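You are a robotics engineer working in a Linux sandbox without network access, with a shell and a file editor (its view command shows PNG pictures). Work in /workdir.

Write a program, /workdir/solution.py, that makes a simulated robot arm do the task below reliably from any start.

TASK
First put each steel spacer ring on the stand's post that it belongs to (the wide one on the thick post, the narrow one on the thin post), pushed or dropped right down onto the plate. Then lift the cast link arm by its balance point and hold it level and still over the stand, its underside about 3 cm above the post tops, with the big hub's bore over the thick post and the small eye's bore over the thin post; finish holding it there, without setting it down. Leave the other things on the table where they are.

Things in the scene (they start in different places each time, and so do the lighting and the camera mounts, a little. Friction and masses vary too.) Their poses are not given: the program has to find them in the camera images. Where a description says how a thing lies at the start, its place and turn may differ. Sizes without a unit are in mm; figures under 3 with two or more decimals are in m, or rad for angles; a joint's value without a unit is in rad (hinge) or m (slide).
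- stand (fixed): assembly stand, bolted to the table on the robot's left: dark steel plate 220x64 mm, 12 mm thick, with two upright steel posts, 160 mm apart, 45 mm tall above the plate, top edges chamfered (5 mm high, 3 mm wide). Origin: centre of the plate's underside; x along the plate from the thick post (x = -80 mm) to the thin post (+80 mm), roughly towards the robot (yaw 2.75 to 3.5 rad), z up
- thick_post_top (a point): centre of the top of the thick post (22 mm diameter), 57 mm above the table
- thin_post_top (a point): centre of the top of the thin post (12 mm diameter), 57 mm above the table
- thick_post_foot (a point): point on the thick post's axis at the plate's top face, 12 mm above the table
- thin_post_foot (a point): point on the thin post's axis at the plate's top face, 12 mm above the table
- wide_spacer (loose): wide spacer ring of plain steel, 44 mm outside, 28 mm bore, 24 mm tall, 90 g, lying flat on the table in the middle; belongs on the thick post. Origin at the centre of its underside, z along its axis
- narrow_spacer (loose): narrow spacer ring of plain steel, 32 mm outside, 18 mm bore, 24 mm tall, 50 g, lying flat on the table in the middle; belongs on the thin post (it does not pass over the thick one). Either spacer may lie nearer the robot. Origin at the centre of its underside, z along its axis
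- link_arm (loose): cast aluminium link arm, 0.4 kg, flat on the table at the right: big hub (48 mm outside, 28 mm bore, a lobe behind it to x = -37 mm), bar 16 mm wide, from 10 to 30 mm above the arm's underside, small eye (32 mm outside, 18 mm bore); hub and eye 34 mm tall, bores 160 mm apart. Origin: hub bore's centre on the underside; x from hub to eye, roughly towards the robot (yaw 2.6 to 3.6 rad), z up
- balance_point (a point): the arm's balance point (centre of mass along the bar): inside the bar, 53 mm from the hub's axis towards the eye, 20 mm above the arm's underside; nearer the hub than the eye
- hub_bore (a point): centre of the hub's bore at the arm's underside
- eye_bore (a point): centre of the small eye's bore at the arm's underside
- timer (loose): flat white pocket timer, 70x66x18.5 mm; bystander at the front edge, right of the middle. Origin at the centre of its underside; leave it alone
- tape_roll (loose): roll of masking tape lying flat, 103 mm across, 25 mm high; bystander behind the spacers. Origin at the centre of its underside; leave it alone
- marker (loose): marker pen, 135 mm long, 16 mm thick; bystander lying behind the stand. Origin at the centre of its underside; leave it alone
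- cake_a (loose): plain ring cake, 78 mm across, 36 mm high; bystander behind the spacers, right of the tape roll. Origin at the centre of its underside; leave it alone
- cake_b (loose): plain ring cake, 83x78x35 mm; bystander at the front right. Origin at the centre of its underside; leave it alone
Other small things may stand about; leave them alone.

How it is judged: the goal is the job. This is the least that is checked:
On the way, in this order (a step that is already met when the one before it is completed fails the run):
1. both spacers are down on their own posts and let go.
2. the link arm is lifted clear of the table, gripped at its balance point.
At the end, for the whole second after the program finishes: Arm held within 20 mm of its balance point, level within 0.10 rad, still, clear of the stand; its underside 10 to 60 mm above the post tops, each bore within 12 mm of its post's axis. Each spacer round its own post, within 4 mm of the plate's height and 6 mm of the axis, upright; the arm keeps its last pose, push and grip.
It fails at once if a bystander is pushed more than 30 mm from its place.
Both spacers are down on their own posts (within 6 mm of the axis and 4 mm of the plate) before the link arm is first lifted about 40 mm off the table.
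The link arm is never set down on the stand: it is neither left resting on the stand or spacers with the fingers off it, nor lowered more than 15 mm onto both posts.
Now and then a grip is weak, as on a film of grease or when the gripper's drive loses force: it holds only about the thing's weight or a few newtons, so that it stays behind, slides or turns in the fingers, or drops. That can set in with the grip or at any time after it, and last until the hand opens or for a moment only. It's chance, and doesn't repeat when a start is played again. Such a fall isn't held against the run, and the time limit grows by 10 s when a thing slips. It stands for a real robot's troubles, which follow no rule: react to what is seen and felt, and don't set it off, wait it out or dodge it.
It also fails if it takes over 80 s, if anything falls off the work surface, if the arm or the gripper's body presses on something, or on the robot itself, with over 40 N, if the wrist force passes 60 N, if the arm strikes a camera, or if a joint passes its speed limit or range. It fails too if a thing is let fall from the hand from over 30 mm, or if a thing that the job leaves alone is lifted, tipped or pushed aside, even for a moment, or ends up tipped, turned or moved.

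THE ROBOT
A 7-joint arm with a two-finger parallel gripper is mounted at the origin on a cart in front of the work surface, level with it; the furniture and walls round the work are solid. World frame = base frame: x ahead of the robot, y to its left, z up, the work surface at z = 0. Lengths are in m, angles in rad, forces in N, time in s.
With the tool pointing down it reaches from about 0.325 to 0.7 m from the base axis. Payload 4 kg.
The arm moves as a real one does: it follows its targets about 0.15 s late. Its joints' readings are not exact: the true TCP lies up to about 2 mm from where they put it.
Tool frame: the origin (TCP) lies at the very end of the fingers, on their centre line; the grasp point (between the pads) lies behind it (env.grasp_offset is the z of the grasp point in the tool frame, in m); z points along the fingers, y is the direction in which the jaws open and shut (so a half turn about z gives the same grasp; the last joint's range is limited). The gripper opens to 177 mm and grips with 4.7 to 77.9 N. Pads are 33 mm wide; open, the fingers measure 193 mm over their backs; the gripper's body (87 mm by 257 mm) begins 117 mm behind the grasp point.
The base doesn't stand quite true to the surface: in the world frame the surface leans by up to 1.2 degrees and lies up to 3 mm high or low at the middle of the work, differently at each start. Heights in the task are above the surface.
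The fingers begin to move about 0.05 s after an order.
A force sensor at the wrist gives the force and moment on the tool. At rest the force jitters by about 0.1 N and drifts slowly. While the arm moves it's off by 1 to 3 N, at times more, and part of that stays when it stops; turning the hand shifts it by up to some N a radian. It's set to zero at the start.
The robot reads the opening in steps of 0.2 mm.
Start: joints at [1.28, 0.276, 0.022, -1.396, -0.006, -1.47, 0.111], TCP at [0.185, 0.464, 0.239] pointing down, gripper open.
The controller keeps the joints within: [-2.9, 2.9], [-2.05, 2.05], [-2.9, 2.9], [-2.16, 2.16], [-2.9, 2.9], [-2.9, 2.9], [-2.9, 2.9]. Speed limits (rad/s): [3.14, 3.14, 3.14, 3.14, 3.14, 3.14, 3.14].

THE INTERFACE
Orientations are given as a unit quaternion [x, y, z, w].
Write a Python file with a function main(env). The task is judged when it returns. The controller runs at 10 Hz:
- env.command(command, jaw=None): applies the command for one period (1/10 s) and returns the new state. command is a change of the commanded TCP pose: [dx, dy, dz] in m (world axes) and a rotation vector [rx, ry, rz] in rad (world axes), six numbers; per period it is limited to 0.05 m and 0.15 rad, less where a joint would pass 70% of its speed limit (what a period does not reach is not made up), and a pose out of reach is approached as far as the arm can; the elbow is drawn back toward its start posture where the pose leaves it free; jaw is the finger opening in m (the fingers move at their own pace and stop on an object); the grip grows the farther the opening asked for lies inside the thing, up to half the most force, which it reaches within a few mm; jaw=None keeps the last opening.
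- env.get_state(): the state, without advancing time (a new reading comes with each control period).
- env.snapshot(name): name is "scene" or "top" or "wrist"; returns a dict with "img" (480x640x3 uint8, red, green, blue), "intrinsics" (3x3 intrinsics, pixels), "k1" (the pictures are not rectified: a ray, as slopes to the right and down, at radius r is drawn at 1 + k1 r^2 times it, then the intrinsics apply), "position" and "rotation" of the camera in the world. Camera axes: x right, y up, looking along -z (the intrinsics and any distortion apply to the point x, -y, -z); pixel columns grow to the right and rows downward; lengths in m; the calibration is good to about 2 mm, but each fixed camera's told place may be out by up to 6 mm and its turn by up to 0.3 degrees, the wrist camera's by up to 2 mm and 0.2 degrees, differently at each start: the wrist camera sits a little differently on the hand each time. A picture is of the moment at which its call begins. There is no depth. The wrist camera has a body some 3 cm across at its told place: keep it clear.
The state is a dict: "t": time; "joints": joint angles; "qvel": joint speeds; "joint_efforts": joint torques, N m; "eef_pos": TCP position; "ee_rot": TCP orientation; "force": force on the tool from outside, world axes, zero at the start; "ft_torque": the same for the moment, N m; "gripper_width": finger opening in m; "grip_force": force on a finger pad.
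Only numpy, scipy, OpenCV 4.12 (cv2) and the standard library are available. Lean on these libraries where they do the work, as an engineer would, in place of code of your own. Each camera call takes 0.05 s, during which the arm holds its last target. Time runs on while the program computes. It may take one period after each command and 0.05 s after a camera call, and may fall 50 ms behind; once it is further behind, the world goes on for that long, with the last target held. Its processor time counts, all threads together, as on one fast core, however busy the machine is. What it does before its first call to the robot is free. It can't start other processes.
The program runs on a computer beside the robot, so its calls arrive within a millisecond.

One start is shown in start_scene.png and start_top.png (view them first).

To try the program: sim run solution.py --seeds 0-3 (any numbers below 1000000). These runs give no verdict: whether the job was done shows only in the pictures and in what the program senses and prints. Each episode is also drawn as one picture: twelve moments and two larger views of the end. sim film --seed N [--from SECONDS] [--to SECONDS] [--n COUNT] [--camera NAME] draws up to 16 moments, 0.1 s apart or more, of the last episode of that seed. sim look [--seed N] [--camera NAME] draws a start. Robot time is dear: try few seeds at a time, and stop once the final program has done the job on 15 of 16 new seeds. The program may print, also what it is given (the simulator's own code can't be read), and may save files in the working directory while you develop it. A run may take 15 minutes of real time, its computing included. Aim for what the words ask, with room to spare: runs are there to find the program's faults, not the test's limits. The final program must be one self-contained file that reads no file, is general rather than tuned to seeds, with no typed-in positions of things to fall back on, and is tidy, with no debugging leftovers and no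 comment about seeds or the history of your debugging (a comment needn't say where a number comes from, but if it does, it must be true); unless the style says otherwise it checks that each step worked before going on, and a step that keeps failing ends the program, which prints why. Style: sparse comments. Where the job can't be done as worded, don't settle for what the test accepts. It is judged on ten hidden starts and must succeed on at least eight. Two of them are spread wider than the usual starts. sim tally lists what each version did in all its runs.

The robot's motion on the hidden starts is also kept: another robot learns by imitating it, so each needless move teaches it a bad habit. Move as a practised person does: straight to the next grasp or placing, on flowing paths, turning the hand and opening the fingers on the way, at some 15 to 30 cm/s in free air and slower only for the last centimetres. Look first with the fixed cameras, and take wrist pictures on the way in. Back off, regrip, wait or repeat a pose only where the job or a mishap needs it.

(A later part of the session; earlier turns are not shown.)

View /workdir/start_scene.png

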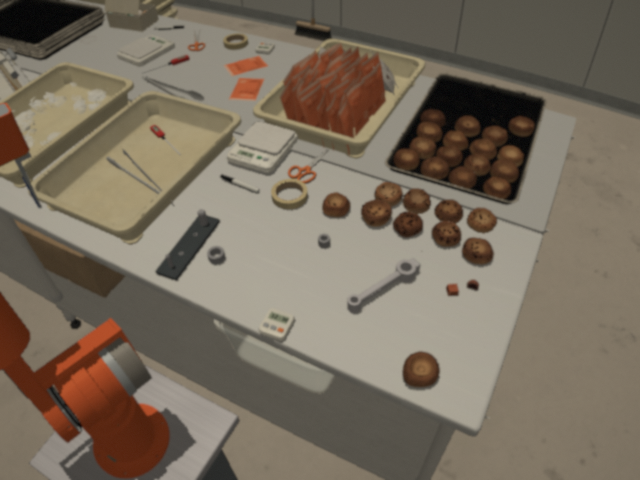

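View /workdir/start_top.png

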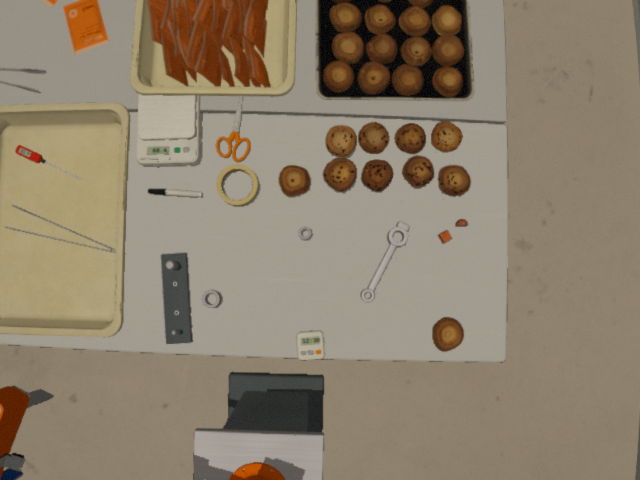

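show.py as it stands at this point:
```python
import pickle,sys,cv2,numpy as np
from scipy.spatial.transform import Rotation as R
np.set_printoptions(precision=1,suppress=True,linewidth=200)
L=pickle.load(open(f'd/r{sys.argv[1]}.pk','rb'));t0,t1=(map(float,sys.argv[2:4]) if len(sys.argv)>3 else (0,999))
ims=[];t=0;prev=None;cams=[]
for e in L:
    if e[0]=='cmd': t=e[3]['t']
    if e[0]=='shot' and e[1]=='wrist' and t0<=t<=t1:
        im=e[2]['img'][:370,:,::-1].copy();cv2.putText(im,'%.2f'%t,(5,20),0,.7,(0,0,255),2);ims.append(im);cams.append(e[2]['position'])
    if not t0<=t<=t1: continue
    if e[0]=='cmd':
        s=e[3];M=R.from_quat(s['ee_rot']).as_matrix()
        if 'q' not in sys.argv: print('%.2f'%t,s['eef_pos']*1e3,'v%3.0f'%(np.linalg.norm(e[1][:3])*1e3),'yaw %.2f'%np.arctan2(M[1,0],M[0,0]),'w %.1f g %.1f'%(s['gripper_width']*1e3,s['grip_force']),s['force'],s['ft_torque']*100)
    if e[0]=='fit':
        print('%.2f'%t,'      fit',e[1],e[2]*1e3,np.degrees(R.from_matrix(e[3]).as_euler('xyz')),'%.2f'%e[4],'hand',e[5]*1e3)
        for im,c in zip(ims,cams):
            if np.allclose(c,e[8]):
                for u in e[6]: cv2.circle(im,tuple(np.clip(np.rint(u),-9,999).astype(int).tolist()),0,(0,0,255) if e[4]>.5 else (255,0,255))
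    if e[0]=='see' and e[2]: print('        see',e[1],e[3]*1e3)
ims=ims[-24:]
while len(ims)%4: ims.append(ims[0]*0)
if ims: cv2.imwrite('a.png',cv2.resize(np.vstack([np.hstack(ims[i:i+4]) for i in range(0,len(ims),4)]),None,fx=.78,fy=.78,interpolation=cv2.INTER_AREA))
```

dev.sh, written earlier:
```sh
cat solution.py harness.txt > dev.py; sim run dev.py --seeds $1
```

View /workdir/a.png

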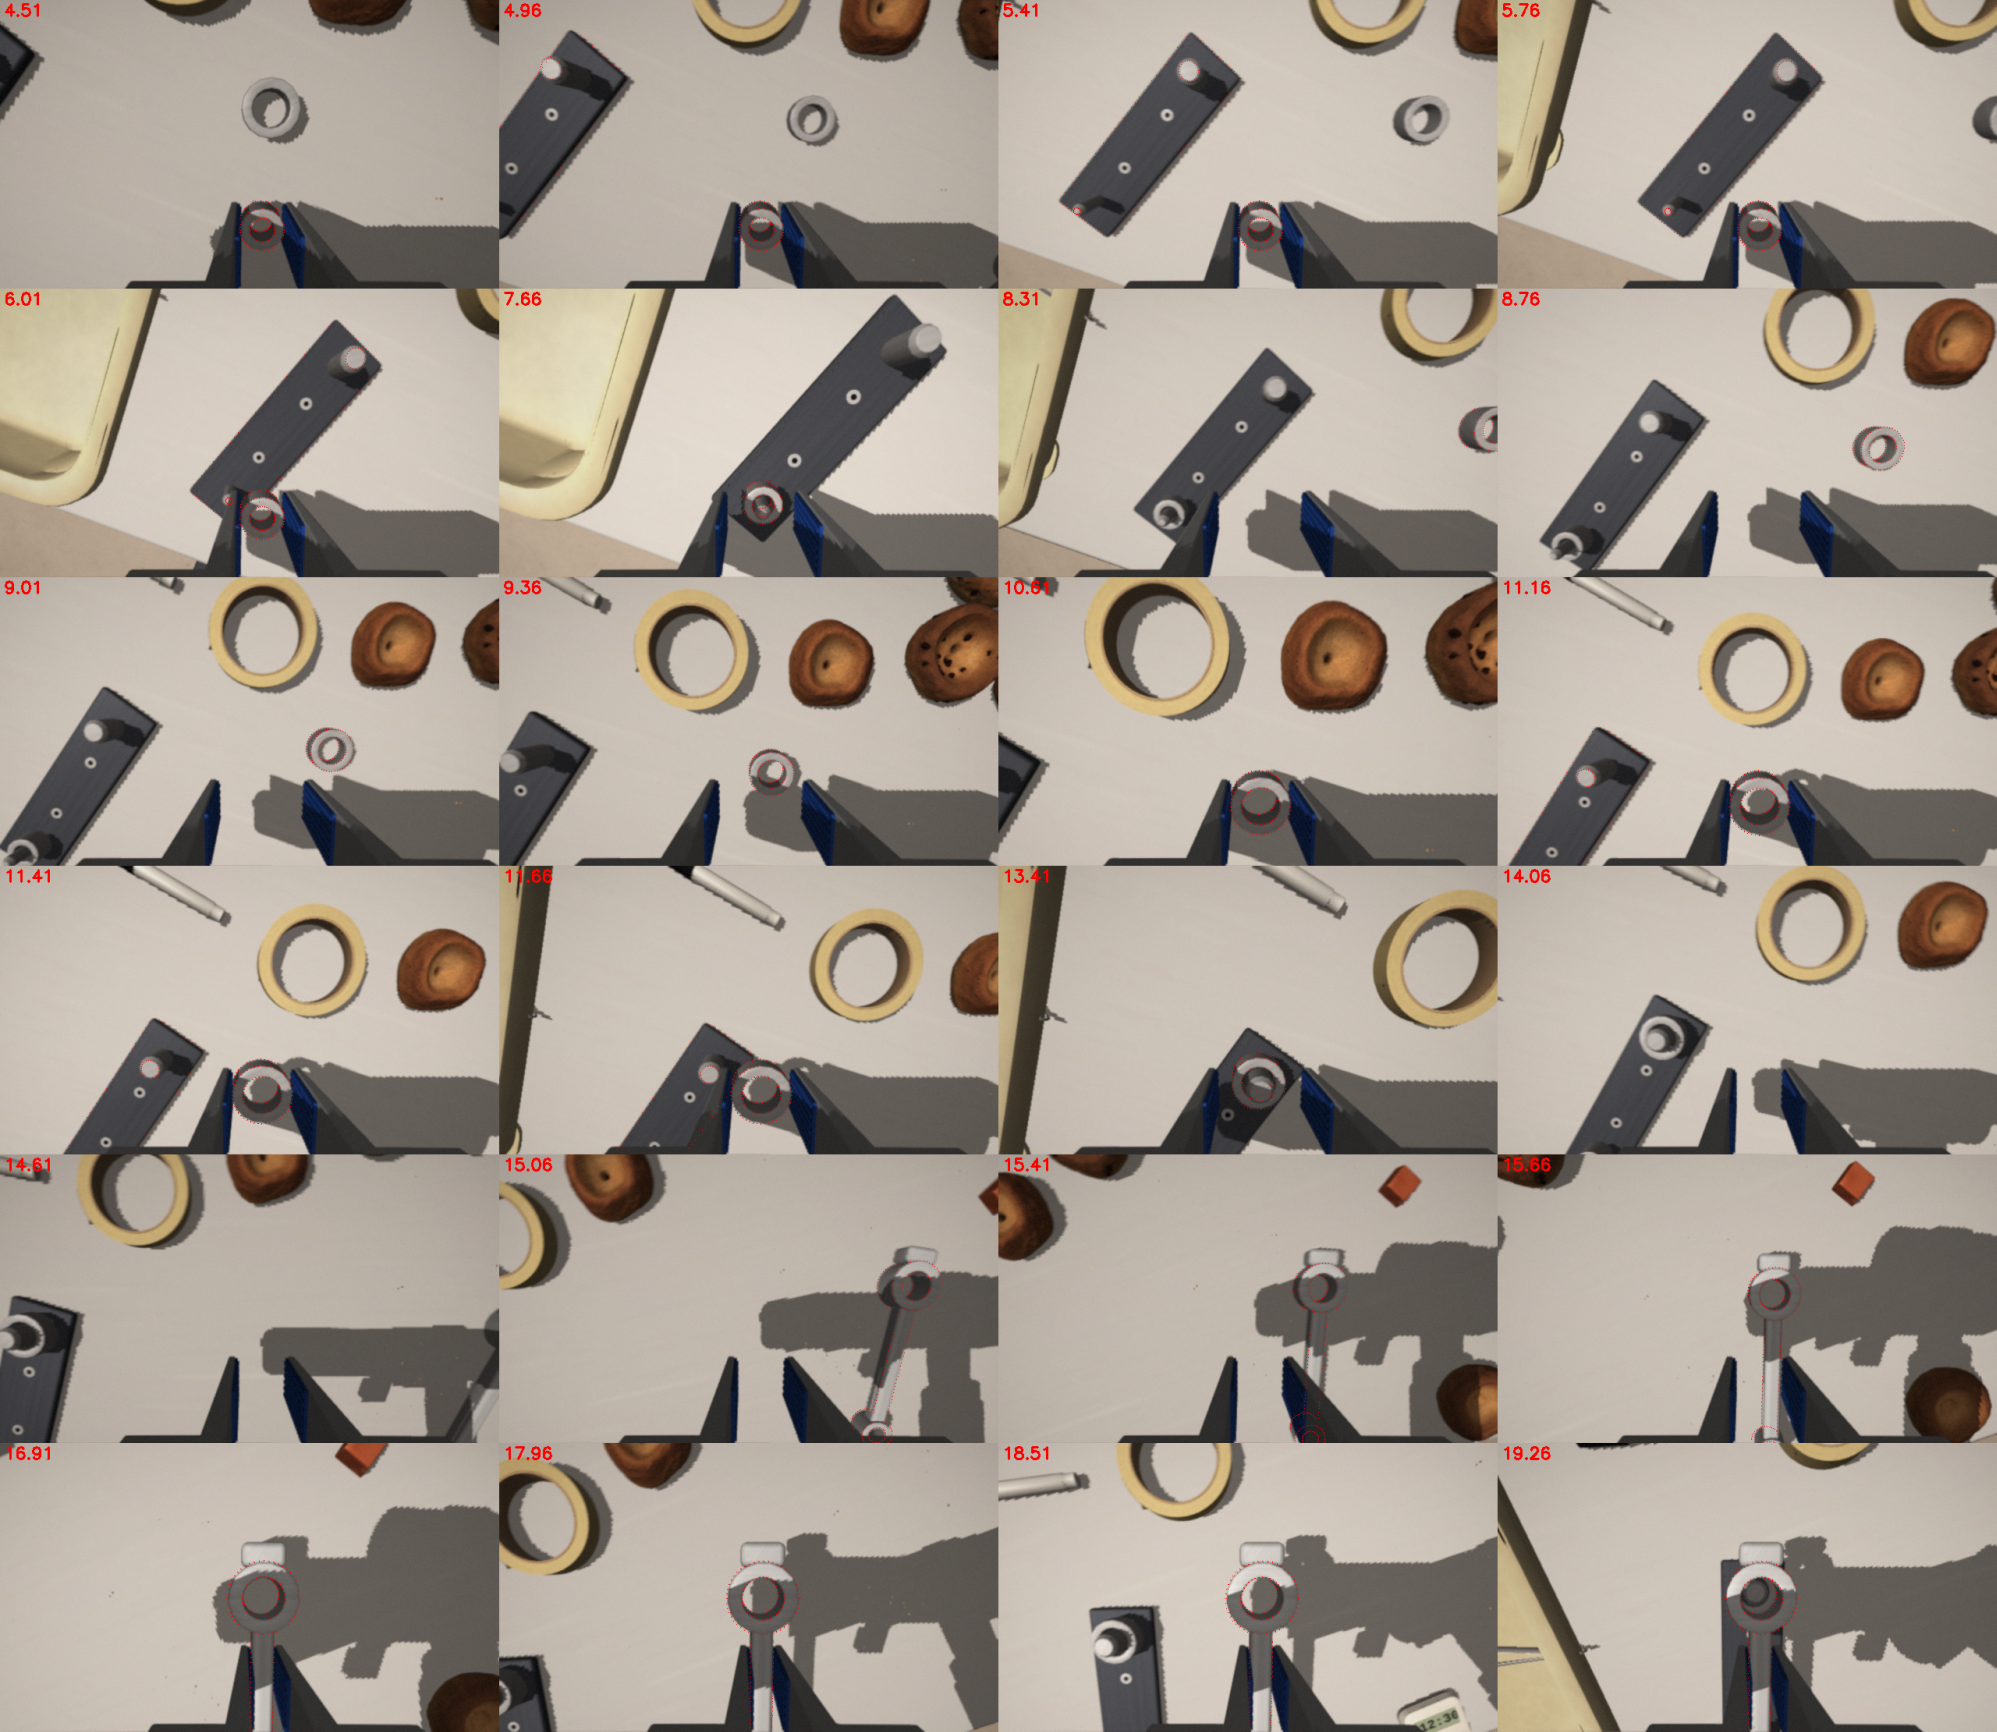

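View /workdir/pics/film_6_3.png

```bash
cd /workdir; python3 show.py 5 15 18 | grep -v fit; sh dev.sh 4-9
```

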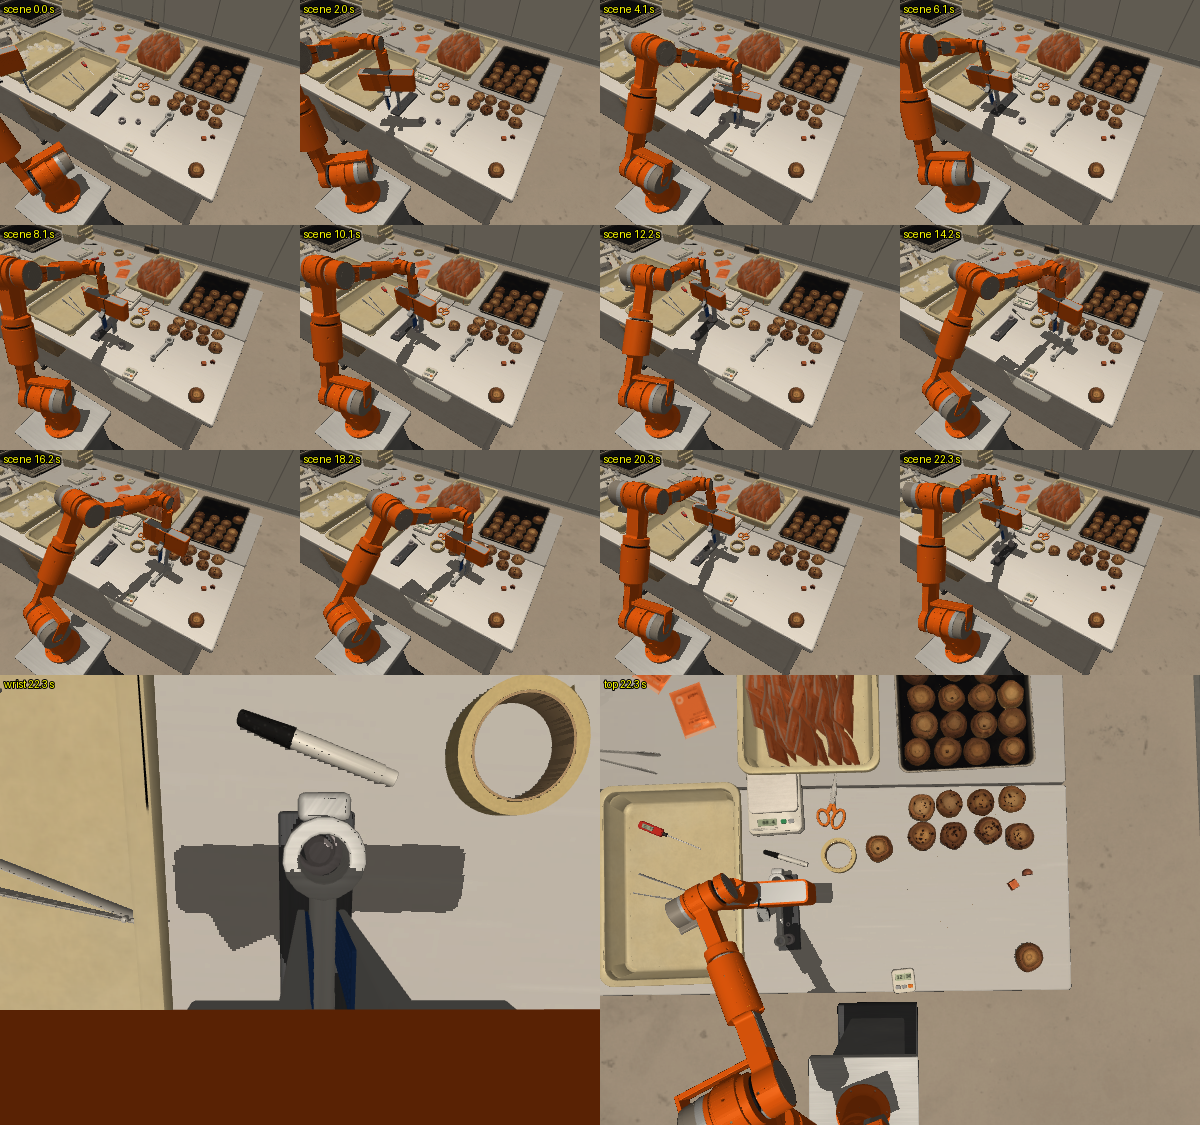

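```text
15.05 [ 630.2 -194.1   11.3] v  0 yaw -0.13 w 34.0 g 0.0 [-0.4 -1.4 -0.9] [-5.1 -1.  -1.5]
15.15 [ 630.1 -194.6    9.5] v  0 yaw -0.13 w 29.7 g 0.0 [ 0.4 -0.9 -0.1] [-4.4 -2.6 -0.2]
15.25 [ 630.  -195.3    9.2] v  0 yaw -0.13 w 15.8 g 38.9 [ 0.2  0.3 -0.1] [18.  -5.8 -1.7]
15.35 [ 630.  -195.3    9.2] v  4 yaw -0.13 w 15.8 g 38.9 [-0.1 -1.   2.1] [ 0.8  3.8 -0.4]
15.45 [ 629.4 -195.     9.3] v 12 yaw -0.13 w 15.8 g 24.3 [ 2.  -1.6 -1.7] [-13.2 -43.5  -1.6]
15.55 [ 625.7 -193.5   15.4] v 19 yaw -0.13 w 15.8 g 15.5 [ 0.3 -1.  -4.1] [-8.1  3.6 -0.6]
15.65 [ 627.3 -193.6   33.3] v 23 yaw -0.13 w 12.4 g 0.0 [ 1.6 -0.7  0.1] [-8.9 -4.1 -1.3]
15.75 [ 627.6 -191.8   53.4] v 10 yaw -0.13 w 9.4 g 0.0 [ 0.3 -1.3  0.7] [-5.6 -3.4 -1.7]
15.85 [ 627.8 -188.1   67.2] v  5 yaw -0.13 w 9.0 g 0.0 [-0.2 -1.  -0.4] [-3.4 -1.9 -1.3]
15.95 [ 628.2 -183.3   74.9] v  3 yaw -0.13 w 13.3 g 0.0 [0.9 0.5 0.1] [10.  -5.3  0.6]
16.05 [ 626.7 -182.5   79.8] v 10 yaw -0.13 w 29.3 g 0.0 [-0.3 -1.  -1.8] [-3.4 -0.4 -1.7]
16.15 [ 624.5 -183.1   88.7] v 17 yaw -0.13 w 33.4 g 0.0 [ 0.9 -0.4 -0.9] [ -0.3 -10.3  -2.3]
16.25 [ 617.1 -185.2  100.8] v 17 yaw -0.12 w 34.0 g 0.0 [ 0.8 -0.8  0.5] [-0.8 -5.4 -0.7]
16.35 [ 608.3 -188.5  114. ] v 10 yaw -0.13 w 34.0 g 0.0 [-0.1 -1.3 -0.1] [-4.1  1.2  0.5]
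16.45 [ 601.2 -191.6  123.8] v  3 yaw -0.13 w 34.0 g 0.0 [-0.4 -0.8  0.4] [-4.6  1.2 -0.3]
        see link [ 678.9 -199.     1.1]
16.96 [ 595.5 -192.9  129.2] v  4 yaw -0.13 w 34.0 g 0.0 [ 0.1 -0.7 -0.2] [-2.3 -1.6  0.8]
17.06 [ 595.9 -192.7  128.7] v 12 yaw -0.13 w 34.0 g 0.0 [-0.2 -0.2  1.9] [-1.2  1.7 -0.6]
17.21 [ 600.6 -193.3  118. ] v 12 yaw -0.13 w 34.0 g 0.0 [ 0.3 -0.8  0.2] [-2.2  2.  -0.8]
        see link [ 679.1 -199.1    1.9]
17.31 [ 606.5 -193.8  110.3] v  7 yaw -0.13 w 34.0 g 0.0 [ 0.3 -1.2 -1.3] [-4.  -1.7 -0.2]
17.41 [ 613.2 -193.5  104.2] v 12 yaw -0.13 w 34.0 g 0.0 [ 0.2 -1.2 -0.1] [-2.3 -2.7 -1.2]
17.51 [ 620.  -193.1   95. ] v 20 yaw -0.13 w 34.0 g 0.0 [ 0.6 -1.  -0.1] [-4.6 -5.8 -1.8]
17.66 [ 627.3 -192.8   75.8] v 24 yaw -0.13 w 34.0 g 0.0 [ 0.9 -1.7  1.2] [-4.9 -5.1 -0.7]
        see link [ 679.3 -199.5    3.4]
17.76 [ 628.8 -191.5   57.6] v 17 yaw -0.13 w 34.0 g 0.0 [ 1.2 -0.9 -0.3] [-1.6 -2.5 -1. ]
17.86 [ 629.2 -190.4   40. ] v  9 yaw -0.13 w 34.0 g 0.0 [-0.5  0.3 -1.2] [-1.9 -2.3 -0.1]
17.96 [ 628.8 -190.9   27.7] v  7 yaw -0.13 w 34.0 g 0.0 [-0.1 -0.9 -0.6] [-1.5 -2.7 -0.8]
seed 4: ran (18.72 s, 0.12 s of it while the program computed)
  peaks (forces smoothed over 0.04 s; joint_speed as a share of its limit): {'wrist_N': 6.91, 'joint_speed': 0.19}
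  printed:
    Both spacers are on their posts and the link arm is held over the stand.
    /workdir/d/r7.pk t 17.4 grip 39 w 0.0158 [ 0.5  1.8 -4. ]
seed 5: ran (44.5 s, 1.3 s of it while the program computed)
  peaks (forces smoothed over 0.04 s; joint_speed as a share of its limit): {'wrist_N': 7.21, 'joint_speed': 0.24}
  printed:
    link: it does not keep still in the fingers
    link: it has shifted in the fingers
    link: it does not keep still in the fingers
    Both spacers are on their posts and the link arm is held over the stand.
    /workdir/d/r9.pk t 43.1 grip 39 w 0.0158 [ 0.8 -0.9 -4.3]
seed 6: ran (17.64 s, 0.24 s of it while the program computed)
  peaks (forces smoothed over 0.04 s; joint_speed as a share of its limit): {'wrist_N': 6.41, 'joint_speed': 0.17}
  printed:
    Both spacers are on their posts and the link arm is held over the stand.
    /workdir/d/r6.pk t 16.3 grip 39 w 0.0158 [ 0.6 -1.5 -4. ]
seed 7: ran (20.92 s, 0.42 s of it while the program computed)
  peaks (forces smoothed over 0.04 s; joint_speed as a share of its limit): {'wrist_N': 8.64, 'joint_speed': 0.41}
  printed:
    link: it is not where it was expected
    Both spacers are on their posts and the link arm is held over the stand.
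    /workdir/d/r8.pk t 19.6 grip 39 w 0.0158 [-0.3 -1.3 -4.2]
seed 8: ran (19.76 s, 0.16 s of it while the program computed)
  peaks (forces smoothed over 0.04 s; joint_speed as a share of its limit): {'wrist_N': 6.23, 'joint_speed': 0.17}
  printed:
    Both spacers are on their posts and the link arm is held over the stand.
    /workdir/d/r11.pk t 18.4 grip 39 w 0.0158 [-0.5  1.9 -4. ]
seed 9: ran (18.17 s, 0.07 s of it while the program computed)
  peaks (forces smoothed over 0.04 s; joint_speed as a share of its limit): {'wrist_N': 7.42, 'joint_speed': 0.21}
  printed:
    Both spacers are on their posts and the link arm is held over the stand.
    /workdir/d/r10.pk t 16.9 grip 39 w 0.0158 [-1.  -0.9 -5.2]
seed 4 drawn, picture: /workdir/pics/film_12_4.png
seed 5 drawn, picture: /workdir/pics/film_12_5.png
seed 6 drawn, picture: /workdir/pics/film_12_6.png
seed 7 drawn, picture: /workdir/pics/film_12_7.png
seed 8 drawn, picture: /workdir/pics/film_12_8.png
seed 9 drawn, picture: /workdir/pics/film_12_9.png
6 run
```

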